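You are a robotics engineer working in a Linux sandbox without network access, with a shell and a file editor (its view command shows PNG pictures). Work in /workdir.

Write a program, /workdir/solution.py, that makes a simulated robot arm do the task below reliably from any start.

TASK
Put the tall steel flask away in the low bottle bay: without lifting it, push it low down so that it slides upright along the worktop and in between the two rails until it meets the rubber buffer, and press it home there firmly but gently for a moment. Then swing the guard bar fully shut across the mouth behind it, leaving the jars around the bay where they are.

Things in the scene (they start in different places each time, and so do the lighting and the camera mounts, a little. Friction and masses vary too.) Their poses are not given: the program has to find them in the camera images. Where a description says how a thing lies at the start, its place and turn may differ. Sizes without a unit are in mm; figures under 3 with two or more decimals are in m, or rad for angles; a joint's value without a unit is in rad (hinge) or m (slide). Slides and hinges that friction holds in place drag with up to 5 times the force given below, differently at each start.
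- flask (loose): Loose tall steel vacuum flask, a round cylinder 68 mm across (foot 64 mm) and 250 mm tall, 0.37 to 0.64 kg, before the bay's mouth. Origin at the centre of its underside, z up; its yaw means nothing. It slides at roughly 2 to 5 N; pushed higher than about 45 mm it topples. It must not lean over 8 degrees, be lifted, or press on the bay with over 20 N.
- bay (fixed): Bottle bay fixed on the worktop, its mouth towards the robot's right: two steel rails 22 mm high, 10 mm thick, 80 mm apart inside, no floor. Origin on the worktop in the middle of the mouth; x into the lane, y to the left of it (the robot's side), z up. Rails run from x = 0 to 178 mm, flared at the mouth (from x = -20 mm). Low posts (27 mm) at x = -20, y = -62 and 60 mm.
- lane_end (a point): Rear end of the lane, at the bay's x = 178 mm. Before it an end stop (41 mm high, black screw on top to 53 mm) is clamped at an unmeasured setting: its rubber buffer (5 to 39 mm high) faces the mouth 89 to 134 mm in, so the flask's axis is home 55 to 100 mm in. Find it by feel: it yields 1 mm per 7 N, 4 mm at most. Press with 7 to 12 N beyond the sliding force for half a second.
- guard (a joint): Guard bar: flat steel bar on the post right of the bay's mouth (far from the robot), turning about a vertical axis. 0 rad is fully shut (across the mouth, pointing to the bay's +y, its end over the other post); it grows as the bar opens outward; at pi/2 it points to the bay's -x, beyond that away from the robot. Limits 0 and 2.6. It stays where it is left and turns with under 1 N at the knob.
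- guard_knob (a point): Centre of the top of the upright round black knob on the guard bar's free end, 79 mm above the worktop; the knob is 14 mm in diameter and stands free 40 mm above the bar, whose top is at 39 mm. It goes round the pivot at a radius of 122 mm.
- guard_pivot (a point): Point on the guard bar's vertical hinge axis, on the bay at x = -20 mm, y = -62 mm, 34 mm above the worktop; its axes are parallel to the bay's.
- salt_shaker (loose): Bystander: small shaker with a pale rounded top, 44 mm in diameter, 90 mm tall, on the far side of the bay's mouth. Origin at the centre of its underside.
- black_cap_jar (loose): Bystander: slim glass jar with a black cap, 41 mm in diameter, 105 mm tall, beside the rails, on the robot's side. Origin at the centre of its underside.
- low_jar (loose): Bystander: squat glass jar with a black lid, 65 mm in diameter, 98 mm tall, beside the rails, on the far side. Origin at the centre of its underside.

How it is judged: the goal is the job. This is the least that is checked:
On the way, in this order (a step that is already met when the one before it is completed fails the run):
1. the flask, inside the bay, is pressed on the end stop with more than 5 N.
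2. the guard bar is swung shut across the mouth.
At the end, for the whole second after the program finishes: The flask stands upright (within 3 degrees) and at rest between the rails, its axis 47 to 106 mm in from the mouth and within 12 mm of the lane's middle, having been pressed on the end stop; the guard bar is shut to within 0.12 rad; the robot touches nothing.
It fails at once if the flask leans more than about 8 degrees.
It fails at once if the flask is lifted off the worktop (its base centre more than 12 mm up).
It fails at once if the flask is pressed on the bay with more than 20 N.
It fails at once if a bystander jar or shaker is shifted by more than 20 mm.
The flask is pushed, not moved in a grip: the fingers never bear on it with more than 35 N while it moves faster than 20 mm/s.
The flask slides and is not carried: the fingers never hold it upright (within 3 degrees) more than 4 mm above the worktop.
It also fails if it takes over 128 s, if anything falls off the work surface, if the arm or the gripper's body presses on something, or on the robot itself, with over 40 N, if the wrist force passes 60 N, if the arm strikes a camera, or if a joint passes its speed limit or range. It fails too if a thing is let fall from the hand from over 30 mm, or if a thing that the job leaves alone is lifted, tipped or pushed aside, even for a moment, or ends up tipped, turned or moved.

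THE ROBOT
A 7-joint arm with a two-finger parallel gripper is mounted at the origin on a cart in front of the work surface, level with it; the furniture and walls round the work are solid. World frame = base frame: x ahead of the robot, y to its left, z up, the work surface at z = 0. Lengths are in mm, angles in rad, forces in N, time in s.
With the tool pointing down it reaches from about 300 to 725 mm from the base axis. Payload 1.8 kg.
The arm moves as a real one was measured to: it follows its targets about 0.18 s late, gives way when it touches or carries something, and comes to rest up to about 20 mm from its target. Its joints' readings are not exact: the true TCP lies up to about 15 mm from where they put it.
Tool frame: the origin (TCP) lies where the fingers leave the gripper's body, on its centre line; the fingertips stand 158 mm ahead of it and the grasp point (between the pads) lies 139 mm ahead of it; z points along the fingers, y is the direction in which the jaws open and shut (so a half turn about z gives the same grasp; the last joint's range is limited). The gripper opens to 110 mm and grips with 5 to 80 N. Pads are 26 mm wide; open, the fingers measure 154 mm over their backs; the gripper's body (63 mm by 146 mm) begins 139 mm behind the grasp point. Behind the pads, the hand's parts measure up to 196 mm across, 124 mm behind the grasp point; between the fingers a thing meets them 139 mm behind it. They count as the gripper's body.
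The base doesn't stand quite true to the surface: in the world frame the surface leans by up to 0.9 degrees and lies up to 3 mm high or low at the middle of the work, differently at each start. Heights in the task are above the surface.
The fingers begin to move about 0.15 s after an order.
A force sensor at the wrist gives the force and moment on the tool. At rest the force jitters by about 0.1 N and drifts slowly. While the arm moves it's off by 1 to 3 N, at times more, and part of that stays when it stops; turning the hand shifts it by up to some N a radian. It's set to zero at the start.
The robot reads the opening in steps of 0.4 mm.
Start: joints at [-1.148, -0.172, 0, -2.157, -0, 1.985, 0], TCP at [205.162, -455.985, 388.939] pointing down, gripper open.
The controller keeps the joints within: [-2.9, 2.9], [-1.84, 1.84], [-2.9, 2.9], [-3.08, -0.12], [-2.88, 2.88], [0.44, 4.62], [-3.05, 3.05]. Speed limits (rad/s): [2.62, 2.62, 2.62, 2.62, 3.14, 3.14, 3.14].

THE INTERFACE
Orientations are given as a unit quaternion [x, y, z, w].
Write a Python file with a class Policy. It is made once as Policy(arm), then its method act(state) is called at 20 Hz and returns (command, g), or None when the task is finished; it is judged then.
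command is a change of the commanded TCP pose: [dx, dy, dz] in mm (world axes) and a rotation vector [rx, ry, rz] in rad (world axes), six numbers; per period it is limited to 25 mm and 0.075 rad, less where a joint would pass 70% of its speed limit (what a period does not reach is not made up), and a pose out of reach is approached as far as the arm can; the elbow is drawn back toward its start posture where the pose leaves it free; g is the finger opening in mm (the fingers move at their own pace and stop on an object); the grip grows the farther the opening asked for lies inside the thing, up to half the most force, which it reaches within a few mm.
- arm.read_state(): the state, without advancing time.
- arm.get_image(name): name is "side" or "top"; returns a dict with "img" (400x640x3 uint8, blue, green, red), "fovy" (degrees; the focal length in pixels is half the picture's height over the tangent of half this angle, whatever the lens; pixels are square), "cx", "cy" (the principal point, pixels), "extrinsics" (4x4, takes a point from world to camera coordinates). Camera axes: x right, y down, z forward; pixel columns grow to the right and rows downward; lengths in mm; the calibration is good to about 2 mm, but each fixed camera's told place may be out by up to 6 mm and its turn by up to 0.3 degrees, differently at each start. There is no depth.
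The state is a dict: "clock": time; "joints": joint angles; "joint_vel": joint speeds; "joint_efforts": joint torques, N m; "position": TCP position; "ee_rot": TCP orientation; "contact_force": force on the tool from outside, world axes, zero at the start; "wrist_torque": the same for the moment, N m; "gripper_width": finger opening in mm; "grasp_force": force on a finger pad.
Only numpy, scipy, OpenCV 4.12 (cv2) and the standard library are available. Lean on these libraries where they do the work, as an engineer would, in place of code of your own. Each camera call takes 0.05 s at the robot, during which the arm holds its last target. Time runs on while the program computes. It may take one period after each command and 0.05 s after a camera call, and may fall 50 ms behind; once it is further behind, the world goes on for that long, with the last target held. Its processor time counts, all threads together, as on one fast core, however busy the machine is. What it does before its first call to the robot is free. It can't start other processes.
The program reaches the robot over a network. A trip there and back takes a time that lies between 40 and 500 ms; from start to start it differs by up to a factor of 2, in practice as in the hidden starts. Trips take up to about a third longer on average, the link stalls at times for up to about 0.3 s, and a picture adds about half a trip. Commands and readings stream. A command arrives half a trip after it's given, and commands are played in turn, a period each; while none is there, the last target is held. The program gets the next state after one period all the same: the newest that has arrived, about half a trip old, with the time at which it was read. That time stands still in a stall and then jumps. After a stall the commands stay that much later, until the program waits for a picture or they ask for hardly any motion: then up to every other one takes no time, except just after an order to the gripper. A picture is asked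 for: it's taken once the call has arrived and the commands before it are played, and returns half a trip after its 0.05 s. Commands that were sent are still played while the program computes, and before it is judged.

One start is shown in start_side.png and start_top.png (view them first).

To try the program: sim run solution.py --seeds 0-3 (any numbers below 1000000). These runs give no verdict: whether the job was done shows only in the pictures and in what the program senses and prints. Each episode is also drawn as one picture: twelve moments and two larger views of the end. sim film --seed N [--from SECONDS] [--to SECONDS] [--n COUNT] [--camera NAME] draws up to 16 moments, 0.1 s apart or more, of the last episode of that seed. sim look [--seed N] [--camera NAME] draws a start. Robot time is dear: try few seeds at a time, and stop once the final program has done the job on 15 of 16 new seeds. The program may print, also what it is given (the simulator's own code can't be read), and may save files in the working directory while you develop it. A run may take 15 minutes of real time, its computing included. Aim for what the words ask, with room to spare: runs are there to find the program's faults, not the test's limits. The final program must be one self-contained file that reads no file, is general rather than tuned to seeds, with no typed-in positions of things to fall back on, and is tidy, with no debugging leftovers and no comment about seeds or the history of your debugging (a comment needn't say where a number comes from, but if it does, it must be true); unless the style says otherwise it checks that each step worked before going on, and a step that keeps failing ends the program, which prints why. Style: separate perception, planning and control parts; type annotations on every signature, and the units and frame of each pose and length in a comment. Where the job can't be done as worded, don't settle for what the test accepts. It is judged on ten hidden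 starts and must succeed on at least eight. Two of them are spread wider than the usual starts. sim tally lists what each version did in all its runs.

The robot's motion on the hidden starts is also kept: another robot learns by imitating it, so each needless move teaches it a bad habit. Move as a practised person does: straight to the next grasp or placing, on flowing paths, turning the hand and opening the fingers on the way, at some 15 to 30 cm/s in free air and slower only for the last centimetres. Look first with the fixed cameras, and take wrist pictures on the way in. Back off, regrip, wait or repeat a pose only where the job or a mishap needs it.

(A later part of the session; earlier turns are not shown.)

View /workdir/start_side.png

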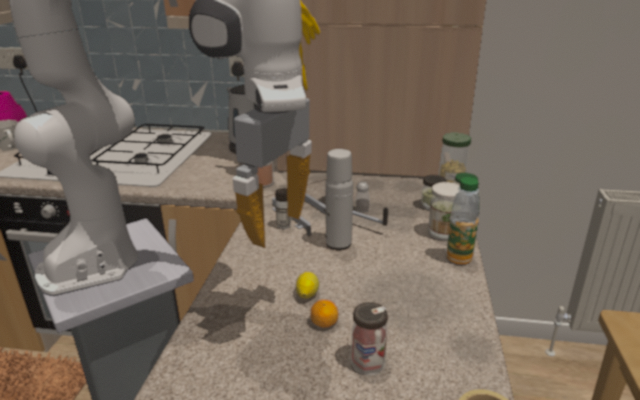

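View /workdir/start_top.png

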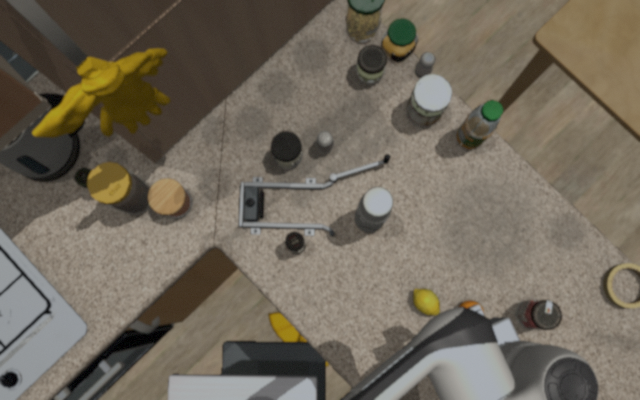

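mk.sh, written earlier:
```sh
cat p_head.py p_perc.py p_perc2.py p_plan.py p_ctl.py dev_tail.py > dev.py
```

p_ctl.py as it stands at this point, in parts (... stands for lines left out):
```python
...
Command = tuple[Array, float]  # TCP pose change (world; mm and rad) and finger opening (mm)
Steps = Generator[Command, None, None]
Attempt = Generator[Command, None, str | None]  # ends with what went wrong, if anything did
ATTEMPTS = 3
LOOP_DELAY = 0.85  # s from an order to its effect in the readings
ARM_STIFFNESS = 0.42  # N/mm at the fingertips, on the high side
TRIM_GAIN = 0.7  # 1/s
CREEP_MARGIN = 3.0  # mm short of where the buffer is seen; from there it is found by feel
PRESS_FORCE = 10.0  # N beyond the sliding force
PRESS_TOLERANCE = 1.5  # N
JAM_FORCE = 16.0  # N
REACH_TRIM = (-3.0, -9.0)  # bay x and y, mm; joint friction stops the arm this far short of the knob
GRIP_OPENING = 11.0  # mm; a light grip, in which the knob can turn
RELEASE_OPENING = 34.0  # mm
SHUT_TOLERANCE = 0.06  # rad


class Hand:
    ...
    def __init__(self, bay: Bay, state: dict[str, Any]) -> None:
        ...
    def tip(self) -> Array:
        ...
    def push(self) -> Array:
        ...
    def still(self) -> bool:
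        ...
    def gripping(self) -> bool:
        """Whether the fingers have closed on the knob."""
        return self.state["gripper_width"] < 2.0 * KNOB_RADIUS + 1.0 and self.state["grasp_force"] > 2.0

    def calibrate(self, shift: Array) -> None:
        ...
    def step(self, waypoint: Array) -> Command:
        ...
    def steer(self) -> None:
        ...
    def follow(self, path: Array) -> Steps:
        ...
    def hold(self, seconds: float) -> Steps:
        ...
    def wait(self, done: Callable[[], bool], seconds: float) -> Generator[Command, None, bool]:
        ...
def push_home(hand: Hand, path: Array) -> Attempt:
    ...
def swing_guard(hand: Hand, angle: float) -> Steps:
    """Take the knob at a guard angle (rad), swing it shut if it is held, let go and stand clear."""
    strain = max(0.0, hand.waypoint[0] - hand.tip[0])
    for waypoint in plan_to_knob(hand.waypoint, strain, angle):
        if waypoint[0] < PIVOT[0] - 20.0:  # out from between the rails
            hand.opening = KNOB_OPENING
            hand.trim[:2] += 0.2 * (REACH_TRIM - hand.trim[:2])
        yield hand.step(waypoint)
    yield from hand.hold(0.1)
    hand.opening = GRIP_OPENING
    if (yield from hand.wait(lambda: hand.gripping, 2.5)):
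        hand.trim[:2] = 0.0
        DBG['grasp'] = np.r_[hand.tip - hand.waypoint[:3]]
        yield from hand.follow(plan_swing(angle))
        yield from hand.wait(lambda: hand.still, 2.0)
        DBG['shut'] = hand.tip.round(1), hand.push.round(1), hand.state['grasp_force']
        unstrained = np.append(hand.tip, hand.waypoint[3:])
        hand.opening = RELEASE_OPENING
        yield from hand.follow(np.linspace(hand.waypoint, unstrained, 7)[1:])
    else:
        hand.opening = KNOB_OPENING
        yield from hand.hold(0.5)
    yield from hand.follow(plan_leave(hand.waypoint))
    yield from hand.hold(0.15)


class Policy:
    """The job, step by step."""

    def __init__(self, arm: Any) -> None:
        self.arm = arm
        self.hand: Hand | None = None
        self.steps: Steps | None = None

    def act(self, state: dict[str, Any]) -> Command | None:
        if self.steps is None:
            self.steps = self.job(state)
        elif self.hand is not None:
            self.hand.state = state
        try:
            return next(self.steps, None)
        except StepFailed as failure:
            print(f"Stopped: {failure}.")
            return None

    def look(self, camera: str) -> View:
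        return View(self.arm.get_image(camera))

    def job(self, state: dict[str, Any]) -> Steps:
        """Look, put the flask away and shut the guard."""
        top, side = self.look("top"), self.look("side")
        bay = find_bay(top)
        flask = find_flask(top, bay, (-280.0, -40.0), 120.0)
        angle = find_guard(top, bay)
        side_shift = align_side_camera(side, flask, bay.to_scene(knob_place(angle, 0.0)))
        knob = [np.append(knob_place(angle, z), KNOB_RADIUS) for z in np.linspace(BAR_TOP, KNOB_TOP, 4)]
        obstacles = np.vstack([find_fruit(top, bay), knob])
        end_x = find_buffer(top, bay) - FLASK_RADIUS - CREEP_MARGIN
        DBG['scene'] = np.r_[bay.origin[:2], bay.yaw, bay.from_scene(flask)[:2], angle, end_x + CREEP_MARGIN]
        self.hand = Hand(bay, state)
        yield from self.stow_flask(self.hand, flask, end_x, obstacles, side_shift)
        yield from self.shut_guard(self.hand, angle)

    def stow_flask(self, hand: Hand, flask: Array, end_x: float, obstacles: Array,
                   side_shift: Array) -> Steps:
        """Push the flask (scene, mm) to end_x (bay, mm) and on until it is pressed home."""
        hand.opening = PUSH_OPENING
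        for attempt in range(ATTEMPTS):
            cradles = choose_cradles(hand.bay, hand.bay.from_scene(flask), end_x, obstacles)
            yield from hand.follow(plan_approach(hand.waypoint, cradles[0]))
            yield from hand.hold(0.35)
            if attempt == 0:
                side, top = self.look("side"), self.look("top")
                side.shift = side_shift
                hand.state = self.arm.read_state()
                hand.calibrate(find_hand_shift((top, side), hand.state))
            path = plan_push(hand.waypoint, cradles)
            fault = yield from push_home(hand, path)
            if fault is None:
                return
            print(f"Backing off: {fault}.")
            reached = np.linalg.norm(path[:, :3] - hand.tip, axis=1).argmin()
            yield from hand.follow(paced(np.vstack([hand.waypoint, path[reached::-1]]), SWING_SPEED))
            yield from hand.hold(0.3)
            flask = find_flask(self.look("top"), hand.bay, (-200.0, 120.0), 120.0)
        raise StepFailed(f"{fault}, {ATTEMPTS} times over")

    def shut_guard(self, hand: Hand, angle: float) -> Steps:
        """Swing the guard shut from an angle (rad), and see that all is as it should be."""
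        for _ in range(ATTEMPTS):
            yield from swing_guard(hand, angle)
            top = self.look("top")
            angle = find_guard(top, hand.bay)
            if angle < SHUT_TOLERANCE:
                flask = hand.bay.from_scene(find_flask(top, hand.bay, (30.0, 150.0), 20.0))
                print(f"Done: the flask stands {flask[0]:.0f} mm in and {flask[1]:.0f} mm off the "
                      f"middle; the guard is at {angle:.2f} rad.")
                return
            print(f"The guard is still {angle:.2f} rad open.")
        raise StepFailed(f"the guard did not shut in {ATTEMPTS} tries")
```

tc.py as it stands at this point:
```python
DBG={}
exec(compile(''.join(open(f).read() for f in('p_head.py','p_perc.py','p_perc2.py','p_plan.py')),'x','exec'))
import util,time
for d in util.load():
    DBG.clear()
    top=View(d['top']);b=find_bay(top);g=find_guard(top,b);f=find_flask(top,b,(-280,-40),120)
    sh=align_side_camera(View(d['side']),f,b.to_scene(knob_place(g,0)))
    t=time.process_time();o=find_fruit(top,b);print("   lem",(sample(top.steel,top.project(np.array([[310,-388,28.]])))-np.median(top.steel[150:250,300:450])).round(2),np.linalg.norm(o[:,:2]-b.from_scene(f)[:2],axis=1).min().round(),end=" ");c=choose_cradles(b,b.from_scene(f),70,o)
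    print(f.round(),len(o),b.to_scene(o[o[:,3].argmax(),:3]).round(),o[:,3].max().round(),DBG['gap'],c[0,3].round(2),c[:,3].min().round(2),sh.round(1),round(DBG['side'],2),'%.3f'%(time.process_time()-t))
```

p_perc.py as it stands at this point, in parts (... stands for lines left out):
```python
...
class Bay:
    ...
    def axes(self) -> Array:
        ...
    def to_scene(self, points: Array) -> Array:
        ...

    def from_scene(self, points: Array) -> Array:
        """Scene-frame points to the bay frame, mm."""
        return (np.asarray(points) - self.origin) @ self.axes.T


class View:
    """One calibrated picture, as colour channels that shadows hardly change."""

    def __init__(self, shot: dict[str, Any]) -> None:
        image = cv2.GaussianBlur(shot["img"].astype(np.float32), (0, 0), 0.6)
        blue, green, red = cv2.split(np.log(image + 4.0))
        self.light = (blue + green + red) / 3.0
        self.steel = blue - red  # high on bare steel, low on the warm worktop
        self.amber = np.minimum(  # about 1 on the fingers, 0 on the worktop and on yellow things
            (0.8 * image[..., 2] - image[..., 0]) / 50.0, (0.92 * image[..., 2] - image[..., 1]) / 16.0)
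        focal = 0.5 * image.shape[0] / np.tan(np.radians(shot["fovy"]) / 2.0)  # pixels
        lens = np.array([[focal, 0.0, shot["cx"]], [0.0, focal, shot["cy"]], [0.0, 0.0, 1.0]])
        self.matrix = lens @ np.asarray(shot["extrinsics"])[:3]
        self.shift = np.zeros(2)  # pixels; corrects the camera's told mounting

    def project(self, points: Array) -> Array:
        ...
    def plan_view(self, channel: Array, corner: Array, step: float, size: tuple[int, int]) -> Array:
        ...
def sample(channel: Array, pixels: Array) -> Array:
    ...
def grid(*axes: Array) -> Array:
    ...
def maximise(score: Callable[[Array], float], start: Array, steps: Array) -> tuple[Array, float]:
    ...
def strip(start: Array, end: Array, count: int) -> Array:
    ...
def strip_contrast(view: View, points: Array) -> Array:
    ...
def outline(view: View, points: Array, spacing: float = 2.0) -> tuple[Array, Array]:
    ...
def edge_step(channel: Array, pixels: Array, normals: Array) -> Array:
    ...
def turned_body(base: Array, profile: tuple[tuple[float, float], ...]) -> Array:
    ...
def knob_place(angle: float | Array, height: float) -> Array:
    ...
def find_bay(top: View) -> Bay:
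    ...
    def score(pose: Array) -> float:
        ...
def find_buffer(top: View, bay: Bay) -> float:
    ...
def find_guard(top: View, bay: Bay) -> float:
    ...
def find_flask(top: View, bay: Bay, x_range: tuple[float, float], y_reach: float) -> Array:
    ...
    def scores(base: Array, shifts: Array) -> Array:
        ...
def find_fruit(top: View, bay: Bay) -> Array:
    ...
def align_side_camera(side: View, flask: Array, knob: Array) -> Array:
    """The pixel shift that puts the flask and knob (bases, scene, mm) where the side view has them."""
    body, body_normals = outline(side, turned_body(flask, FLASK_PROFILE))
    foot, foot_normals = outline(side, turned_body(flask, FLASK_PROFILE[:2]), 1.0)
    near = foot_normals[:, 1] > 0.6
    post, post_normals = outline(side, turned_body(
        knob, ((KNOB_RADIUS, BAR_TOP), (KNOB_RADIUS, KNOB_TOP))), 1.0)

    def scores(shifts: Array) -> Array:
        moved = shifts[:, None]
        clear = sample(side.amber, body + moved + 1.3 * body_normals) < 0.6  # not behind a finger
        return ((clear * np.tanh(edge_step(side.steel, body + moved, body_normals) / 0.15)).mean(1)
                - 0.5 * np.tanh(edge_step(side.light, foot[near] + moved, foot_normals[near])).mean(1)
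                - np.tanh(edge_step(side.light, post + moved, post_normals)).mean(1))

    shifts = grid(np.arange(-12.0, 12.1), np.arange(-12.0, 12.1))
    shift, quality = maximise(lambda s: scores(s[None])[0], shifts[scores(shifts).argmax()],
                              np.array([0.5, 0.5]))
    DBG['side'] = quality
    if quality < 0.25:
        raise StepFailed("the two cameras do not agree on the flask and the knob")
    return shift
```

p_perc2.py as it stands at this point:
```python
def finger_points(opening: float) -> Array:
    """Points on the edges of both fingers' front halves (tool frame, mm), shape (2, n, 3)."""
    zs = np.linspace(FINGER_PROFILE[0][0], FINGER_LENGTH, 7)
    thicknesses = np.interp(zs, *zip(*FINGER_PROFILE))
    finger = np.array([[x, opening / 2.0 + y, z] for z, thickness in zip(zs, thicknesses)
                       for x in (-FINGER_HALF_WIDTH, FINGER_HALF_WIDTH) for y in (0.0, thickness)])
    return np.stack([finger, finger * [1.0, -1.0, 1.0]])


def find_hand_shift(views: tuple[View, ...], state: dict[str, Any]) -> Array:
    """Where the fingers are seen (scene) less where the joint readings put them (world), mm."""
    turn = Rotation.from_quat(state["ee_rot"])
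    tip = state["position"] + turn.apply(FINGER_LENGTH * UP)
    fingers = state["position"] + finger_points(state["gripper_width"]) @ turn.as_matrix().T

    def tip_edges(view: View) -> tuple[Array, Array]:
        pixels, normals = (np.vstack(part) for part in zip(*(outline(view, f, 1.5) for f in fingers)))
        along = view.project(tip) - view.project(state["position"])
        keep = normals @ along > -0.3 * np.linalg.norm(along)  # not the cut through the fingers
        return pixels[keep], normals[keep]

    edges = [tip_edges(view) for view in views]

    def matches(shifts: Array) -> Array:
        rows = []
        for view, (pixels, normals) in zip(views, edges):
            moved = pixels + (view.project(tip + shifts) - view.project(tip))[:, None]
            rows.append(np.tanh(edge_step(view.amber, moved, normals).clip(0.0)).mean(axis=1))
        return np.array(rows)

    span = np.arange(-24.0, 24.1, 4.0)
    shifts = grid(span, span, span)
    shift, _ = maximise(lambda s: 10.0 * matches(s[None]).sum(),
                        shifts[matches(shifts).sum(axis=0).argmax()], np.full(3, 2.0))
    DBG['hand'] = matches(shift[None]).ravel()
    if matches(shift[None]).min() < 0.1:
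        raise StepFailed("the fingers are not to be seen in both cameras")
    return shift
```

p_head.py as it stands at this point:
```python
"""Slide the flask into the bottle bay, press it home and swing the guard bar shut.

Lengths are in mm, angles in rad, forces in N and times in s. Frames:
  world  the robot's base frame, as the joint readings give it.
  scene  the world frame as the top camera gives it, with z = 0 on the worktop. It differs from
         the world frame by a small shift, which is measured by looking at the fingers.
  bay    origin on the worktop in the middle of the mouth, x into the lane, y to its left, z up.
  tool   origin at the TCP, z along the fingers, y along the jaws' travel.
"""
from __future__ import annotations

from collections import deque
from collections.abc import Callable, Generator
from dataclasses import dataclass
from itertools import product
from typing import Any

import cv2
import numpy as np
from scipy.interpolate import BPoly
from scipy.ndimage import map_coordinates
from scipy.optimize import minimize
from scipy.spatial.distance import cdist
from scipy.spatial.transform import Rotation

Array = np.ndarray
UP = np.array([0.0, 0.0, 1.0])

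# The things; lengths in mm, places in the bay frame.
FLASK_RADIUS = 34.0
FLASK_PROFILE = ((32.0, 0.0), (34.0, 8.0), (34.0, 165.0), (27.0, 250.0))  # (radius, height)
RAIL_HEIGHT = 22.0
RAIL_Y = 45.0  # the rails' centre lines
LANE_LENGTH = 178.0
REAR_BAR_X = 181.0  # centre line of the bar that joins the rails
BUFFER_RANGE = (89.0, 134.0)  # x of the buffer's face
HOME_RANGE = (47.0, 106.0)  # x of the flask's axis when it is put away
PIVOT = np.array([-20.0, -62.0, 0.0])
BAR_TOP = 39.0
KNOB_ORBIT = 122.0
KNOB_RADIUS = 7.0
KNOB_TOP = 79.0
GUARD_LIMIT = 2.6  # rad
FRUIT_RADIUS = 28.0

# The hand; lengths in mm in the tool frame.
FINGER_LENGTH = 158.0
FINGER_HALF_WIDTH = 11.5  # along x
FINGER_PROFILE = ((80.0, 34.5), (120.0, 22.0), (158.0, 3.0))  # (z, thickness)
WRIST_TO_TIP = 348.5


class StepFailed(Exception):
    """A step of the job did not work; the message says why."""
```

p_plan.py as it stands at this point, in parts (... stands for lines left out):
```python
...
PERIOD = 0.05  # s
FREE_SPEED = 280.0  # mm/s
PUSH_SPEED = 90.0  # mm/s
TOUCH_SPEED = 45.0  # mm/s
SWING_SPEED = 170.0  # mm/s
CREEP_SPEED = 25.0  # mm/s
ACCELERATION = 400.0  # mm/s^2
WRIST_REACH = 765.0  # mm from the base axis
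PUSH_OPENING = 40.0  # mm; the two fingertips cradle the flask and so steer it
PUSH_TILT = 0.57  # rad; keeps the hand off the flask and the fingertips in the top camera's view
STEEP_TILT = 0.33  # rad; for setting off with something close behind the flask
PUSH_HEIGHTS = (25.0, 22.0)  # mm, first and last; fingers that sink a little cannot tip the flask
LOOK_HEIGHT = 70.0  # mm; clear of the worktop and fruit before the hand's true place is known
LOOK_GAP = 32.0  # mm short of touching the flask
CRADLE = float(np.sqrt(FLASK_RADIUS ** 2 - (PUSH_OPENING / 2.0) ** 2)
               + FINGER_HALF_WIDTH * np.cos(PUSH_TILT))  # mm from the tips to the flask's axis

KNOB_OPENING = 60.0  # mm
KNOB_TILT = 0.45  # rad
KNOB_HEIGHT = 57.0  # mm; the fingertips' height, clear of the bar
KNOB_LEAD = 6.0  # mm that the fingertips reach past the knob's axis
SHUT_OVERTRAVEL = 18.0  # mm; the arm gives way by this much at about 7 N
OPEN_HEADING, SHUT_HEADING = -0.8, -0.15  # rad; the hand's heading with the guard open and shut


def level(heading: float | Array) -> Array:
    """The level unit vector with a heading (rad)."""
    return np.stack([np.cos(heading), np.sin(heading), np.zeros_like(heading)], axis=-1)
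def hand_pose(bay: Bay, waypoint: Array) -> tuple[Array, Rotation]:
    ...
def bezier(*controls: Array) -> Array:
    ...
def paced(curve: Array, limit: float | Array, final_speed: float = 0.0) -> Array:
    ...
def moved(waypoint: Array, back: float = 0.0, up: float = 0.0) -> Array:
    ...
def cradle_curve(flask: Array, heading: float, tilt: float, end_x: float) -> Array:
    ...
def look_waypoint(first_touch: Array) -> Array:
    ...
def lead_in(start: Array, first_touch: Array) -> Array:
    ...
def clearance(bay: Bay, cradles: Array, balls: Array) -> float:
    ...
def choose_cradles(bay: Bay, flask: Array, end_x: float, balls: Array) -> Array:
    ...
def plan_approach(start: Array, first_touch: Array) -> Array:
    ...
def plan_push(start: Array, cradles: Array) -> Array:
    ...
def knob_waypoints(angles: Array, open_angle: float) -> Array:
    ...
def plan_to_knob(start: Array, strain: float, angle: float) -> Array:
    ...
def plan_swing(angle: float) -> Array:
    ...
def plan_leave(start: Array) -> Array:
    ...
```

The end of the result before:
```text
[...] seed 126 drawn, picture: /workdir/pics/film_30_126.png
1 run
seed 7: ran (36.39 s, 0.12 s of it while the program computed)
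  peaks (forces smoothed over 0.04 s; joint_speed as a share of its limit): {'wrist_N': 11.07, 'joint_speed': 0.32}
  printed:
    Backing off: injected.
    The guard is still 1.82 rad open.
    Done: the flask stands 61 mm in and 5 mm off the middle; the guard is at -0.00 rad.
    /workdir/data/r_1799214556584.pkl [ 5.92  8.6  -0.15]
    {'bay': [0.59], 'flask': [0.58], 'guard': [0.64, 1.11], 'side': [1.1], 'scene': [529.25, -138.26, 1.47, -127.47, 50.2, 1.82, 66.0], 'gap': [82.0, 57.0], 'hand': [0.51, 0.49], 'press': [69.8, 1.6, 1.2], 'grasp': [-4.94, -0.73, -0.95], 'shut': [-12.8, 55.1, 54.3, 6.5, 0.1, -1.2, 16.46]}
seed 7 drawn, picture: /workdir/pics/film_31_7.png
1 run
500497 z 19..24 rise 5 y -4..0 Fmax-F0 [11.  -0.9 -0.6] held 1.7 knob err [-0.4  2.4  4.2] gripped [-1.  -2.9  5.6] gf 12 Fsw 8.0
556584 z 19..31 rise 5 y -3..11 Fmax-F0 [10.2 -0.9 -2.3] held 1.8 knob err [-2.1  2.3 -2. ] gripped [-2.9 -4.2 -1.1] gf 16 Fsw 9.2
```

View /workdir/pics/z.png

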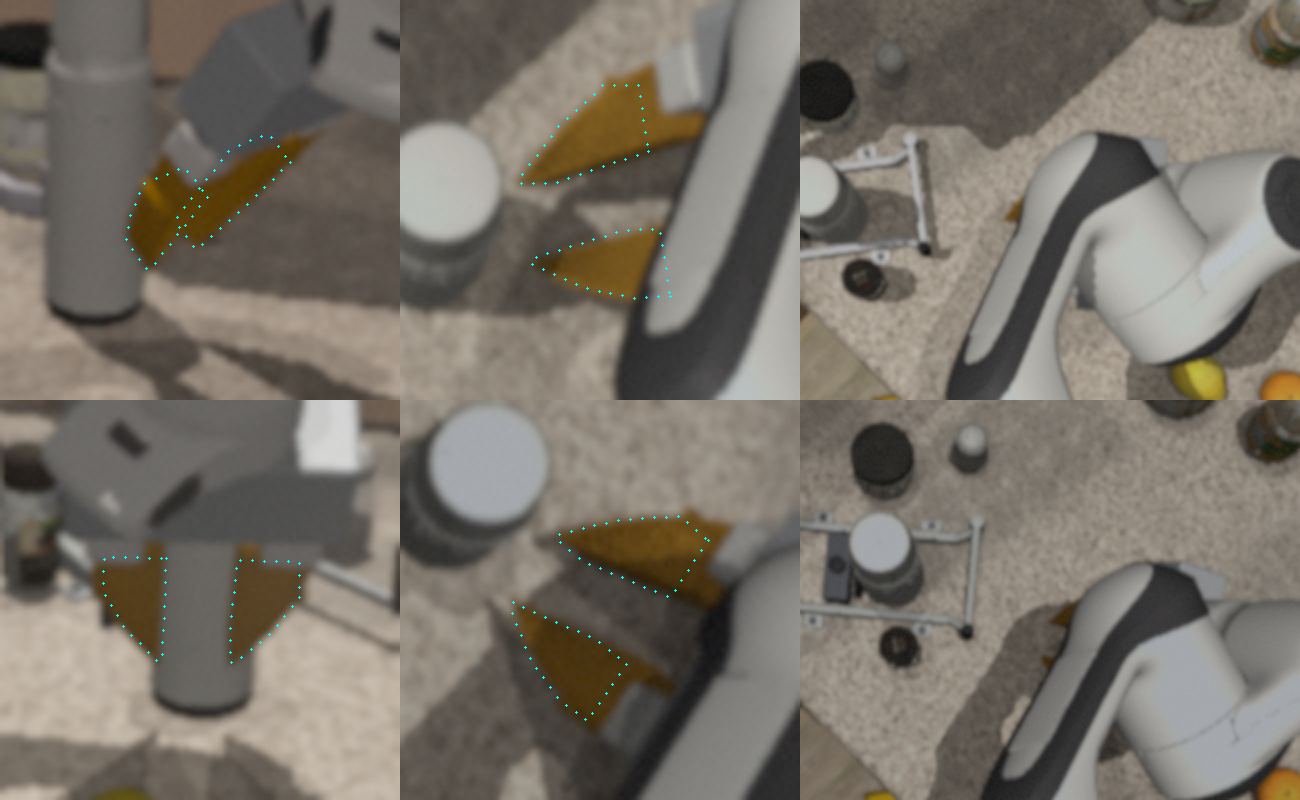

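```bash
cd /workdir; python3 - <<'E'
import pickle,glob
for f in sorted(glob.glob('data/r_*')):
    L=pickle.load(open(f,'rb'))[0];c=[l for l in L if l['w']>55 and l['t']>10]
    if c: l=c[-1];print(round(l['trim'][2],1),round(l['trim'][2]-(l['tip'][2]-l['wp'][2]),1),end=' | ')
def rep(s,a,b):
    assert a in s,a
    return s.replace(a,b)
s=open('p_ctl.py').read()
s=rep(s,"REACH_TRIM = (-3.0, -9.0)  # bay x and y, mm; joint friction stops the arm this far short of the knob","REACH_TRIM = (-3.0, -9.0, 3.0)  # bay frame, mm; the arm stops about this far short of the knob")
s=rep(s,"hand.trim[:2] += 0.2 * (REACH_TRIM - hand.trim[:2])","hand.trim += 0.2 * (REACH_TRIM - hand.trim)")
s=rep(s,'''                flask = hand.bay.from_scene(find_flask(top, hand.bay, (30.0, 150.0), 20.0))
                print(f"Done: the flask stands {flask[0]:.0f} mm in and {flask[1]:.0f} mm off the "
                      f"middle; the guard is at {angle:.2f} rad.")
''','''                depth = hand.bay.from_scene(find_flask(top, hand.bay, (30.0, 150.0), 20.0))[0]
                if not HOME_RANGE[0] < depth < HOME_RANGE[1]:
                    raise StepFailed(f"the guard is shut, but the flask is {depth:.0f} mm in")
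                print(f"Done: the flask is {depth:.0f} mm in and the guard at {angle:.2f} rad.")
''')
open('p_ctl.py','w').write(s)
E
cat > st.py <<'E'
DBG={}
exec(compile(''.join(open(f).read() for f in('p_head.py','p_perc.py','p_perc2.py','p_plan.py')),'x','exec'))
import glob,pickle
rng=np.random.default_rng(0)
def run(P,g):
    def V(c):
        c=dict(c);c['img']=np.clip(c['img']*np.array(g)+rng.normal(0,2*(g!=(1,1,1)),c['img'].shape),0,255).astype(np.uint8);return View(c)
    top=V(P[0][1]);b=find_bay(top);f=find_flask(top,b,(-280,-40),120);a=find_guard(top,b);bu=find_buffer(top,b)
    ss=align_side_camera(V(P[1][1]),f,b.to_scene(knob_place(a,0)));s=V(P[2][1]);s.shift=ss
    h=find_hand_shift((V(P[3][1]),s),P[3][2]);return np.r_[b.origin[:2],f[:2],a*122,bu,h,find_guard(V(P[-1][1]),b)*122]
R=[pickle.load(open(f,'rb'))[1] for f in sorted(glob.glob('data/r_*'))]
ref=[run(P,(1,1,1)) for P in R]
for g in((.5,.5,.5),(1.35,1.35,1.35),(.8,.92,1.05),(1.15,1,.88),(.45,.52,.6),(1,1.08,1)):
    E=[]
    for P,r in zip(R,ref):
        try:E.append(abs(run(P,g)-r))
        except StepFailed as e:print(g,e)
    print(g,np.max(E,0).round(1))
E
echo; python3 st.py
```

```text
4.1 3.1 | 5.0 2.9 | 6.5 3.7 | 4.1 3.0 | -0.1 3.7 | -0.3 3.8 | 7.9 3.6 | 1.4 3.5 | 
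(0.5, 0.5, 0.5) [0.5 0.8 0.9 0.7 2.4 1.  0.5 0.8 1.8 1.2]
(1.35, 1.35, 1.35) [0.2 0.5 0.4 0.3 1.2 1.  0.2 0.2 1.4 1.2]
(0.8, 0.92, 1.05) [0.3 0.4 0.7 0.6 1.2 1.  0.4 1.3 3.8 1.2]
(1.15, 1, 0.88) [0.5 0.4 0.5 0.3 1.2 0.  1.  1.2 2.3 1.2]
(0.45, 0.52, 0.6) [0.8 1.2 0.5 1.1 2.4 1.  0.6 1.5 1.4 2.4]
(1, 1.08, 1) [0.4 0.4 0.7 0.4 2.4 1.  0.8 0.9 2.7 1.2]
```

```bash
cd /workdir; python3 - <<'E'
def rep(f,a,b):
    s=open(f).read();assert a in s,a
    open(f,'w').write(s.replace(a,b))
rep('p_ctl.py','(-3.0, -9.0, 3.0)','(-3.0, -9.0, 3.5)')
rep('p_perc.py','''        self.amber = np.minimum(  # about 1 on the fingers, 0 on the worktop and on yellow things
            (0.8 * image[..., 2] - image[..., 0]) / 50.0, (0.92 * image[..., 2] - image[..., 1]) / 16.0)
''','''        # About 1 on the fingers, and 0 on the worktop and on yellow things.
        self.amber = np.minimum((0.8 * image[..., 2] - image[..., 0]) / 50.0,
                                (0.92 * image[..., 2] - image[..., 1]) / 16.0)
''')
rep('p_perc.py','as colour channels that shadows hardly change','split into the channels that show the things')
rep('p_perc.py','# high on bare steel, low on the warm worktop','# high on bare steel, low on the worktop, in sun or shade')
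rep('p_perc.py','''The pixel shift that puts the flask and knob (bases, scene, mm) where the side view has them.''','''The pixel shift that fits the side view to the flask and knob (bases; scene, mm).''')
rep('p_perc.py','''        return ((clear * np.tanh(edge_step(side.steel, body + moved, body_normals) / 0.15)).mean(1)
                - 0.5 * np.tanh(edge_step(side.light, foot[near] + moved, foot_normals[near])).mean(1)
                - np.tanh(edge_step(side.light, post + moved, post_normals)).mean(1))
''','''        steel_body = clear * np.tanh(edge_step(side.steel, body + moved, body_normals) / 0.15)
        dark_foot = -np.tanh(edge_step(side.light, foot[near] + moved, foot_normals[near]))
        dark_knob = -np.tanh(edge_step(side.light, post + moved, post_normals))
        return steel_body.mean(axis=1) + 0.5 * dark_foot.mean(axis=1) + dark_knob.mean(axis=1)
''')
rep('p_perc2.py','''        pixels, normals = (np.vstack(part) for part in zip(*(outline(view, f, 1.5) for f in fingers)))
''','''        pixels, normals = np.hstack([outline(view, finger, 1.5) for finger in fingers])
''')
rep('p_ctl.py','''        return self.state["gripper_width"] < 2.0 * KNOB_RADIUS + 1.0 and self.state["grasp_force"] > 2.0''','''        closed = self.state["gripper_width"] < 2.0 * KNOB_RADIUS + 1.0
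        return closed and self.state["grasp_force"] > 2.0''')
rep('p_ctl.py','''        knob = [np.append(knob_place(angle, z), KNOB_RADIUS) for z in np.linspace(BAR_TOP, KNOB_TOP, 4)]
''','''        knob = [np.append(knob_place(angle, height), KNOB_RADIUS)
                for height in np.linspace(BAR_TOP, KNOB_TOP, 4)]
''')
rep('p_ctl.py','''            yield from hand.follow(paced(np.vstack([hand.waypoint, path[reached::-1]]), SWING_SPEED))
''','''            way_back = np.vstack([hand.waypoint, path[reached::-1]])
            yield from hand.follow(paced(way_back, SWING_SPEED))
''')
rep('p_ctl.py','''Command | None:
''','''Command | None:
        """The next command, or None when the job is done or has failed."""
''')
rep('p_ctl.py','''str) -> View:
''','''str) -> View:
        """A fresh picture from a fixed camera."""
''')
rep('p_head.py','WRIST_TO_TIP = 348.5','WRIST_TO_TIP = 348.5  # along z, from the level of the sixth joint to the fingertips')
rep('p_plan.py','the arm gives way by this much at about 7 N','the arm gives way by this much at some 5 N')
open('mk.sh','w').write("cat p_head.py p_perc.py p_perc2.py p_plan.py p_ctl.py | grep -v DBG > solution.py\ncat p_head.py p_perc.py p_perc2.py p_plan.py p_ctl.py dev_tail.py > dev.py\n")
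E
sh mk.sh; awk 'length>100{print NR": "$0}' solution.py; python3 -c "import solution"; python3 st.py | head -1; sed -n '285,$p' solution.py
```

```text
(0.5, 0.5, 0.5) [0.5 0.8 0.9 0.7 2.4 1.  0.5 0.8 1.8 1.2]
    shifts = grid(np.arange(-12.0, 12.1), np.arange(-12.0, 12.1))
    shift, quality = maximise(lambda s: scores(s[None])[0], shifts[scores(shifts).argmax()],
                              np.array([0.5, 0.5]))
    if quality < 0.25:
        raise StepFailed("the two cameras do not agree on the flask and the knob")
    return shift


def finger_points(opening: float) -> Array:
    """Points on the edges of both fingers' front halves (tool frame, mm), shape (2, n, 3)."""
    zs = np.linspace(FINGER_PROFILE[0][0], FINGER_LENGTH, 7)
    thicknesses = np.interp(zs, *zip(*FINGER_PROFILE))
    finger = np.array([[x, opening / 2.0 + y, z] for z, thickness in zip(zs, thicknesses)
                       for x in (-FINGER_HALF_WIDTH, FINGER_HALF_WIDTH) for y in (0.0, thickness)])
    return np.stack([finger, finger * [1.0, -1.0, 1.0]])


def find_hand_shift(views: tuple[View, ...], state: dict[str, Any]) -> Array:
    """Where the fingers are seen (scene) less where the joint readings put them (world), mm."""
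    turn = Rotation.from_quat(state["ee_rot"])
    tip = state["position"] + turn.apply(FINGER_LENGTH * UP)
    fingers = state["position"] + finger_points(state["gripper_width"]) @ turn.as_matrix().T

    def tip_edges(view: View) -> tuple[Array, Array]:
        pixels, normals = np.hstack([outline(view, finger, 1.5) for finger in fingers])
        along = view.project(tip) - view.project(state["position"])
        keep = normals @ along > -0.3 * np.linalg.norm(along)  # not the cut through the fingers
        return pixels[keep], normals[keep]

    edges = [tip_edges(view) for view in views]

    def matches(shifts: Array) -> Array:
        rows = []
        for view, (pixels, normals) in zip(views, edges):
            moved = pixels + (view.project(tip + shifts) - view.project(tip))[:, None]
            rows.append(np.tanh(edge_step(view.amber, moved, normals).clip(0.0)).mean(axis=1))
        return np.array(rows)

    span = np.arange(-24.0, 24.1, 4.0)
    shifts = grid(span, span, span)
    shift, _ = maximise(lambda s: 10.0 * matches(s[None]).sum(),
                        shifts[matches(shifts).sum(axis=0).argmax()], np.full(3, 2.0))
    if matches(shift[None]).min() < 0.1:
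        raise StepFailed("the fingers are not to be seen in both cameras")
    return shift


# ------------------------------------------------------------------------------------------------
# Planning
#
# A waypoint is (x, y, z, heading, tilt): the point midway between the fingertips (bay frame, mm),
# the direction the fingers point in, seen from above (rad from the bay's x), and their angle
# from straight down (rad). A path is an array of waypoints, one for each control period.
# ------------------------------------------------------------------------------------------------

PERIOD = 0.05  # s
FREE_SPEED = 280.0  # mm/s
PUSH_SPEED = 90.0  # mm/s
TOUCH_SPEED = 45.0  # mm/s
SWING_SPEED = 170.0  # mm/s
CREEP_SPEED = 25.0  # mm/s
ACCELERATION = 400.0  # mm/s^2
WRIST_REACH = 765.0  # mm from the base axis

PUSH_OPENING = 40.0  # mm; the two fingertips cradle the flask and so steer it
PUSH_TILT = 0.57  # rad; keeps the hand off the flask and the fingertips in the top camera's view
STEEP_TILT = 0.33  # rad; for setting off with something close behind the flask
PUSH_HEIGHTS = (25.0, 22.0)  # mm, first and last; fingers that sink a little cannot tip the flask
LOOK_HEIGHT = 70.0  # mm; clear of the worktop and fruit before the hand's true place is known
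LOOK_GAP = 32.0  # mm short of touching the flask
CRADLE = float(np.sqrt(FLASK_RADIUS ** 2 - (PUSH_OPENING / 2.0) ** 2)
               + FINGER_HALF_WIDTH * np.cos(PUSH_TILT))  # mm from the tips to the flask's axis

KNOB_OPENING = 60.0  # mm
KNOB_TILT = 0.45  # rad
KNOB_HEIGHT = 57.0  # mm; the fingertips' height, clear of the bar
KNOB_LEAD = 6.0  # mm that the fingertips reach past the knob's axis
SHUT_OVERTRAVEL = 18.0  # mm; the arm gives way by this much at some 5 N
OPEN_HEADING, SHUT_HEADING = -0.8, -0.15  # rad; the hand's heading with the guard open and shut


def level(heading: float | Array) -> Array:
    """The level unit vector with a heading (rad)."""
    return np.stack([np.cos(heading), np.sin(heading), np.zeros_like(heading)], axis=-1)


def hand_pose(bay: Bay, waypoint: Array) -> tuple[Array, Rotation]:
    """A waypoint's fingertip point (scene, mm) and tool orientation (scene).

    Where the wrist would be out of reach, the hand leans towards the robot about its tips.
    """
    tip, ahead = bay.to_scene(waypoint[:3]), level(bay.yaw + waypoint[3])
    fingers = np.sin(waypoint[4]) * ahead - np.cos(waypoint[4]) * UP
    jaws = np.cross(UP, ahead)
    turn = Rotation.from_matrix(np.column_stack([np.cross(jaws, fingers), jaws, fingers]))
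    wrist = (tip - WRIST_TO_TIP * fingers) * [1.0, 1.0, 0.0]
    distance = np.linalg.norm(wrist)
    lean = np.clip((distance - WRIST_REACH) / (0.8 * WRIST_TO_TIP), 0.0, 0.35)
    return tip, Rotation.from_rotvec(lean * np.cross(wrist / distance, UP)) * turn


def bezier(*controls: Array) -> Array:
    """Closely spaced points on the Bezier curve with these control points."""
    return BPoly(np.array(controls, float)[:, None], [0.0, 1.0])(np.linspace(0.0, 1.0, 100))


def paced(curve: Array, limit: float | Array, final_speed: float = 0.0) -> Array:
    """A curve of waypoints as a path that starts from rest and keeps to a speed limit (mm/s)."""
    levers = [1.0, 1.0, 1.0, 120.0, 120.0]  # turning counts as travel, at 120 mm a radian
    lengths = np.linalg.norm(np.diff(curve * levers, axis=0), axis=1) + 1e-6
    speed = np.broadcast_to(limit, len(curve)).copy()
    speed[0], speed[-1] = 0.0, final_speed
    along = np.append(0.0, np.cumsum(lengths))
    speed = np.sqrt((speed ** 2 + 2.0 * ACCELERATION * abs(along[:, None] - along)).min(axis=1))
    times = np.append(0.0, np.cumsum(2.0 * lengths / (speed[:-1] + speed[1:])))
    ticks = np.linspace(0.0, times[-1], int(np.ceil(times[-1] / PERIOD)) + 1)[1:]
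    return np.column_stack([np.interp(ticks, times, column) for column in curve.T])


def moved(waypoint: Array, back: float = 0.0, up: float = 0.0) -> Array:
    """A waypoint drawn back against its heading and raised, mm."""
    return waypoint + np.append(up * UP - back * level(waypoint[3]), [0.0, 0.0])


def cradle_curve(flask: Array, heading: float, tilt: float, end_x: float) -> Array:
    """Waypoints that push the flask to end_x (bay, mm), setting off at a heading and tilt (rad)."""
    start = np.array([min(flask[0], end_x - 10.0), flask[1]])
    join = np.array([np.clip(start[0] + 30.0, 5.0, end_x - 1.0), 0.0])  # on the lane's middle
    span = np.linalg.norm(join - start)
    bend = bezier(start, start + 0.33 * span * level(heading)[:2], join - [0.3 * span, 0.0], join)
    track = np.vstack([bend, np.linspace(join, [end_x, 0.0], 40)[1:]])
    step = np.gradient(track, axis=0)
    share = np.minimum(np.arange(len(track)) / len(bend), 1.0)  # of the bend
    # The cradle also holds the flask somewhat aslant, so the hand need not follow every turn.
    headings = 0.45 * np.arctan2(step[:, 1], step[:, 0]) + 0.55 * heading * (1.0 - share)
    heights = np.interp(share, [0.0, 1.0], PUSH_HEIGHTS)
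    tips = np.column_stack([track, heights]) - CRADLE * level(headings)
    tilts = np.interp(share, [0.15, 1.0], [tilt, PUSH_TILT])
    return np.column_stack([tips, headings, tilts])


def look_waypoint(first_touch: Array) -> Array:
    """Where the hand pauses behind the flask for the cameras to measure it."""
    return np.append(moved(first_touch, LOOK_GAP, LOOK_HEIGHT - first_touch[2])[:4], PUSH_TILT)


def lead_in(start: Array, first_touch: Array) -> Array:
    """Waypoints that come down steeply behind the flask and meet it level."""
    return bezier(start, moved(first_touch, 18.0, 8.0), moved(first_touch, 14.0), first_touch)[:-1]


def clearance(bay: Bay, cradles: Array, balls: Array) -> float:
    """The least gap (mm) between the fingers and balls (bay frame) as a push begins."""
    fingers = finger_points(PUSH_OPENING).reshape(-1, 3) - FINGER_LENGTH * UP
    waypoints = np.vstack([lead_in(look_waypoint(cradles[0]), cradles[0])[::20], cradles[:45:15]])
    poses = [hand_pose(bay, waypoint) for waypoint in waypoints]
    points = bay.from_scene(np.vstack([tip + turn.apply(fingers) for tip, turn in poses]))
    return float((cdist(points, balls[:, :3]) - balls[:, 3]).min())


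def choose_cradles(bay: Bay, flask: Array, end_x: float, balls: Array) -> Array:
    """The most direct push of the flask (bay, mm) that keeps the fingers clear of the balls."""
    direct = np.arctan2(-flask[1], max(-0.65 * flask[0], 30.0))
    options = []
    for detour, tilt in product((0.0, 0.2, -0.2, 0.4, -0.4, 0.6, 0.8), (PUSH_TILT, STEEP_TILT)):
        cradles = cradle_curve(flask, direct + detour, tilt, end_x)
        gap = clearance(bay, cradles, balls)
        if gap > 18.0:
            return cradles
        options.append((gap - 8.0 * abs(detour), cradles))
    return max(options, key=lambda option: option[0])[1]


def plan_approach(start: Array, first_touch: Array) -> Array:
    """Over the clutter and down behind the flask, turning the hand on the way."""
    end = look_waypoint(first_touch)
    above = moved(end, 35.0, 0.5 * (start[2] - end[2]))
    across = 0.5 * (start + above)
    across[2] = start[2]
    return paced(bezier(start, across, above, end), FREE_SPEED)


def plan_push(start: Array, cradles: Array) -> Array:
    """Down to pushing height, gently onto the flask and on along its track."""
    curve = np.vstack([lead_in(start, cradles[0]), cradles])
    touching = np.linalg.norm(curve[:, :3] - cradles[0, :3], axis=1) < 8.0
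    return paced(curve, np.where(touching, TOUCH_SPEED, PUSH_SPEED), CREEP_SPEED)


def knob_waypoints(angles: Array, open_angle: float) -> Array:
    """The waypoints at which the fingers hold the knob, for guard angles (rad)."""
    headings = np.interp(angles, [0.0, max(open_angle, 1.5)], [SHUT_HEADING, OPEN_HEADING])
    return np.column_stack([knob_place(angles, KNOB_HEIGHT) + KNOB_LEAD * level(headings),
                            headings, np.full(len(angles), KNOB_TILT)])


def plan_to_knob(start: Array, strain: float, angle: float) -> Array:
    """Ease off a strain (mm), then back, up and round until the knob is between the fingers."""
    grasp = knob_waypoints(np.array([angle]), angle)[0]
    free = moved(start, strain)
    sweep = bezier(free, moved(free, 70.0), moved(free, 70.0, 120.0 - free[2]),
                   moved(grasp, 90.0, 50.0), moved(grasp, 45.0, 20.0), grasp)
    curve = np.vstack([np.linspace(start, free, 20)[:-1], sweep])
    near = np.linalg.norm(curve[:, :3] - grasp[:3], axis=1) < 20.0
    return paced(curve, np.where(near, PUSH_SPEED, FREE_SPEED))


def plan_swing(angle: float) -> Array:
    """Round the pivot from a guard angle (rad) to shut, and far enough on to lean on its stop."""
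    angles = np.linspace(angle, -SHUT_OVERTRAVEL / KNOB_ORBIT, 100)
    return paced(knob_waypoints(angles, angle), np.where(angles < 0.08, TOUCH_SPEED, SWING_SPEED))


def plan_leave(start: Array) -> Array:
    """Up off the knob and back, out of the top camera's way."""
    return paced(bezier(start, moved(start, 25.0, 45.0), moved(start, 100.0, 70.0)), FREE_SPEED)


# ------------------------------------------------------------------------------------------------
# Control
# ------------------------------------------------------------------------------------------------

Command = tuple[Array, float]  # TCP pose change (world; mm and rad) and finger opening (mm)
Steps = Generator[Command, None, None]
Attempt = Generator[Command, None, str | None]  # ends with what went wrong, if anything did

ATTEMPTS = 3
LOOP_DELAY = 0.85  # s from an order to its effect in the readings
ARM_STIFFNESS = 0.42  # N/mm at the fingertips, on the high side
TRIM_GAIN = 0.7  # 1/s
CREEP_MARGIN = 3.0  # mm short of where the buffer is seen; from there it is found by feel
PRESS_FORCE = 10.0  # N beyond the sliding force
PRESS_TOLERANCE = 1.5  # N
JAM_FORCE = 16.0  # N
REACH_TRIM = (-3.0, -9.0, 3.5)  # bay frame, mm; the arm stops about this far short of the knob
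GRIP_OPENING = 11.0  # mm; a light grip, in which the knob can turn
RELEASE_OPENING = 34.0  # mm
SHUT_TOLERANCE = 0.06  # rad


class Hand:
    """Leads the fingertips along paths in the bay frame and reports what they feel."""

    def __init__(self, bay: Bay, state: dict[str, Any]) -> None:
        self.bay = bay
        self.state = state
        self.position = np.array(state["position"], float)  # commanded TCP; world, mm
        self.turn = Rotation.from_quat(state["ee_rot"])  # commanded orientation; world
        self.opening = float(state["gripper_width"])  # commanded, mm
        self.shift = np.zeros(3)  # scene less world, mm
        self.trim = np.zeros(3)  # added to the path against sag and joint friction; bay, mm
        jaws = bay.axes @ self.turn.apply([0.0, 1.0, 0.0])
        self.waypoint = np.append(self.tip, [np.arctan2(-jaws[0], jaws[1]), 0.0])
        self.recent = deque([self.tip], maxlen=30)  # the latest tip targets; bay, mm

    @property
    def tip(self) -> Array:
        """The measured point midway between the fingertips; bay frame, mm."""
        fingers = Rotation.from_quat(self.state["ee_rot"]).apply(FINGER_LENGTH * UP)
        return self.bay.from_scene(self.state["position"] + fingers + self.shift)

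    @property
    def push(self) -> Array:
        """The force that the hand exerts; bay axes, N."""
        return -self.bay.axes @ self.state["contact_force"]

    @property
    def still(self) -> bool:
        """Whether the arm is at rest."""
        return bool(np.abs(self.state["joint_vel"]).max() < 0.02)

    @property
    def gripping(self) -> bool:
        """Whether the fingers have closed on the knob."""
        closed = self.state["gripper_width"] < 2.0 * KNOB_RADIUS + 1.0
        return closed and self.state["grasp_force"] > 2.0

    def calibrate(self, shift: Array) -> None:
        """Take on a new scene-less-world shift (mm), at rest, without moving the arm."""
        target = self.waypoint[:3] + self.trim + self.bay.axes @ (shift - self.shift)
        self.shift = shift
        self.trim = (target - self.tip) * UP
        self.waypoint = np.append(target - self.trim, self.waypoint[3:])
        self.recent.append(self.waypoint[:3])

    def step(self, waypoint: Array) -> Command:
        """The command that takes the arm's target to a waypoint."""
        self.waypoint = np.array(waypoint)
        self.recent.append(self.waypoint[:3])
        tip, turn = hand_pose(self.bay, self.waypoint)
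        position = tip + self.trim @ self.bay.axes - self.shift - turn.apply(FINGER_LENGTH * UP)
        change = np.append(position - self.position, (turn * self.turn.inv()).as_rotvec())
        change /= max(1.0, np.linalg.norm(change[:3]) / 20.0, np.linalg.norm(change[3:]) / 0.06)
        self.position = self.position + change[:3]
        self.turn = Rotation.from_rotvec(change[3:]) * self.turn
        return change, self.opening

    def steer(self) -> None:
        """Trim away the fingertips' distance from the path; lag along it does not count."""
        points = np.array(self.recent)
        legs = np.diff(points, axis=0)
        squares = (legs ** 2).sum(axis=1) + 1e-9
        share = ((self.tip - points[:-1]) * legs).sum(axis=1) / squares
        errors = points[:-1] + share.clip(0.0, 1.0)[:, None] * legs - self.tip
        error = errors[np.linalg.norm(errors, axis=1).argmin()]
        self.trim = np.clip(self.trim + TRIM_GAIN * PERIOD * error, -25.0, 25.0)

    def follow(self, path: Array) -> Steps:
        """Run along a path."""
        for waypoint in path:
            yield self.step(waypoint)

    def hold(self, seconds: float) -> Steps:
        """Keep the present target."""
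        for _ in range(round(seconds / PERIOD)):
            yield self.step(self.waypoint)

    def wait(self, done: Callable[[], bool], seconds: float) -> Generator[Command, None, bool]:
        """Keep the present target until a condition holds; ends with whether it came to."""
        for _ in range(round(seconds / PERIOD)):
            if done():
                return True
            yield self.step(self.waypoint)
        return False


def push_home(hand: Hand, path: Array) -> Attempt:
    """Slide the flask along a path up the lane, then press it on the buffer."""
    unloaded = hand.push[0]
    sliding = deque([unloaded], maxlen=15)  # N, from before the buffer can be met
    for waypoint in path:
        if hand.push[0] - unloaded > JAM_FORCE:
            return "the flask jammed on its way into the bay"
        sliding.append(hand.push[0])
        hand.steer()
        yield hand.step(waypoint)

    # The readings answer to the target of LOOP_DELAY ago, so the force still missing is made up
    # from that target: the hand creeps until the buffer is met and the force does not overshoot.
    delay = round(LOOP_DELAY / PERIOD)
    targets = deque([hand.waypoint[0]] * delay, maxlen=delay)  # bay x, mm
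    held = 0.0  # s
    for _ in range(round(10.0 / PERIOD)):
        if hand.tip[0] < path[-1, 0] - 8.0:
            sliding.append(hand.push[0])
            hand.steer()
        missing = PRESS_FORCE - (hand.push[0] - np.median(sliding))
        flask_x = hand.tip[0] + CRADLE
        if flask_x > HOME_RANGE[1] + 8.0:
            return "the fingers went up the lane without the flask meeting the buffer"
        held = held + PERIOD if abs(missing) < PRESS_TOLERANCE else 0.0
        if held > 0.22:  # the orders already on their way hold it for the rest of the half second
            return None if flask_x > HOME_RANGE[0] else "the flask stuck short of the buffer"
        speed = np.clip(6.0 * (targets[0] + missing / ARM_STIFFNESS - hand.waypoint[0]),
                        -CREEP_SPEED, CREEP_SPEED)
        yield hand.step(moved(hand.waypoint, -speed * PERIOD))
        targets.append(hand.waypoint[0])
    return "the press on the buffer did not settle"


def swing_guard(hand: Hand, angle: float) -> Steps:
    """Take the knob at a guard angle (rad), swing it shut if it is held, let go and stand clear."""
    strain = max(0.0, hand.waypoint[0] - hand.tip[0])
    for waypoint in plan_to_knob(hand.waypoint, strain, angle):
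        if waypoint[0] < PIVOT[0] - 20.0:  # out from between the rails
            hand.opening = KNOB_OPENING
            hand.trim += 0.2 * (REACH_TRIM - hand.trim)
        yield hand.step(waypoint)
    yield from hand.hold(0.1)
    hand.opening = GRIP_OPENING
    if (yield from hand.wait(lambda: hand.gripping, 2.5)):
        hand.trim[:2] = 0.0
        yield from hand.follow(plan_swing(angle))
        yield from hand.wait(lambda: hand.still, 2.0)
        unstrained = np.append(hand.tip, hand.waypoint[3:])
        hand.opening = RELEASE_OPENING
        yield from hand.follow(np.linspace(hand.waypoint, unstrained, 7)[1:])
    else:
        hand.opening = KNOB_OPENING
        yield from hand.hold(0.5)
    yield from hand.follow(plan_leave(hand.waypoint))
    yield from hand.hold(0.15)


class Policy:
    """The job, step by step."""

    def __init__(self, arm: Any) -> None:
        self.arm = arm
        self.hand: Hand | None = None
        self.steps: Steps | None = None

    def act(self, state: dict[str, Any]) -> Command | None:
        """The next command, or None when the job is done or has failed."""
        if self.steps is None:
            self.steps = self.job(state)
        elif self.hand is not None:
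            self.hand.state = state
        try:
            return next(self.steps, None)
        except StepFailed as failure:
            print(f"Stopped: {failure}.")
            return None

    def look(self, camera: str) -> View:
        """A fresh picture from a fixed camera."""
        return View(self.arm.get_image(camera))

    def job(self, state: dict[str, Any]) -> Steps:
        """Look, put the flask away and shut the guard."""
        top, side = self.look("top"), self.look("side")
        bay = find_bay(top)
        flask = find_flask(top, bay, (-280.0, -40.0), 120.0)
        angle = find_guard(top, bay)
        side_shift = align_side_camera(side, flask, bay.to_scene(knob_place(angle, 0.0)))
        knob = [np.append(knob_place(angle, height), KNOB_RADIUS)
                for height in np.linspace(BAR_TOP, KNOB_TOP, 4)]
        obstacles = np.vstack([find_fruit(top, bay), knob])
        end_x = find_buffer(top, bay) - FLASK_RADIUS - CREEP_MARGIN
        self.hand = Hand(bay, state)
        yield from self.stow_flask(self.hand, flask, end_x, obstacles, side_shift)
        yield from self.shut_guard(self.hand, angle)

    def stow_flask(self, hand: Hand, flask: Array, end_x: float, obstacles: Array,
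                   side_shift: Array) -> Steps:
        """Push the flask (scene, mm) to end_x (bay, mm) and on until it is pressed home."""
        hand.opening = PUSH_OPENING
        for attempt in range(ATTEMPTS):
            cradles = choose_cradles(hand.bay, hand.bay.from_scene(flask), end_x, obstacles)
            yield from hand.follow(plan_approach(hand.waypoint, cradles[0]))
            yield from hand.hold(0.35)
            if attempt == 0:
                side, top = self.look("side"), self.look("top")
                side.shift = side_shift
                hand.state = self.arm.read_state()
                hand.calibrate(find_hand_shift((top, side), hand.state))
            path = plan_push(hand.waypoint, cradles)
            fault = yield from push_home(hand, path)
            if fault is None:
                return
            print(f"Backing off: {fault}.")
            reached = np.linalg.norm(path[:, :3] - hand.tip, axis=1).argmin()
            way_back = np.vstack([hand.waypoint, path[reached::-1]])
            yield from hand.follow(paced(way_back, SWING_SPEED))
            yield from hand.hold(0.3)
            flask = find_flask(self.look("top"), hand.bay, (-200.0, 120.0), 120.0)
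        raise StepFailed(f"{fault}, {ATTEMPTS} times over")

    def shut_guard(self, hand: Hand, angle: float) -> Steps:
        """Swing the guard shut from an angle (rad), and see that all is as it should be."""
        for _ in range(ATTEMPTS):
            yield from swing_guard(hand, angle)
            top = self.look("top")
            angle = find_guard(top, hand.bay)
            if angle < SHUT_TOLERANCE:
                depth = hand.bay.from_scene(find_flask(top, hand.bay, (30.0, 150.0), 20.0))[0]
                if not HOME_RANGE[0] < depth < HOME_RANGE[1]:
                    raise StepFailed(f"the guard is shut, but the flask is {depth:.0f} mm in")
                print(f"Done: the flask is {depth:.0f} mm in and the guard at {angle:.2f} rad.")
                return
            print(f"The guard is still {angle:.2f} rad open.")
        raise StepFailed(f"the guard did not shut in {ATTEMPTS} tries")
```

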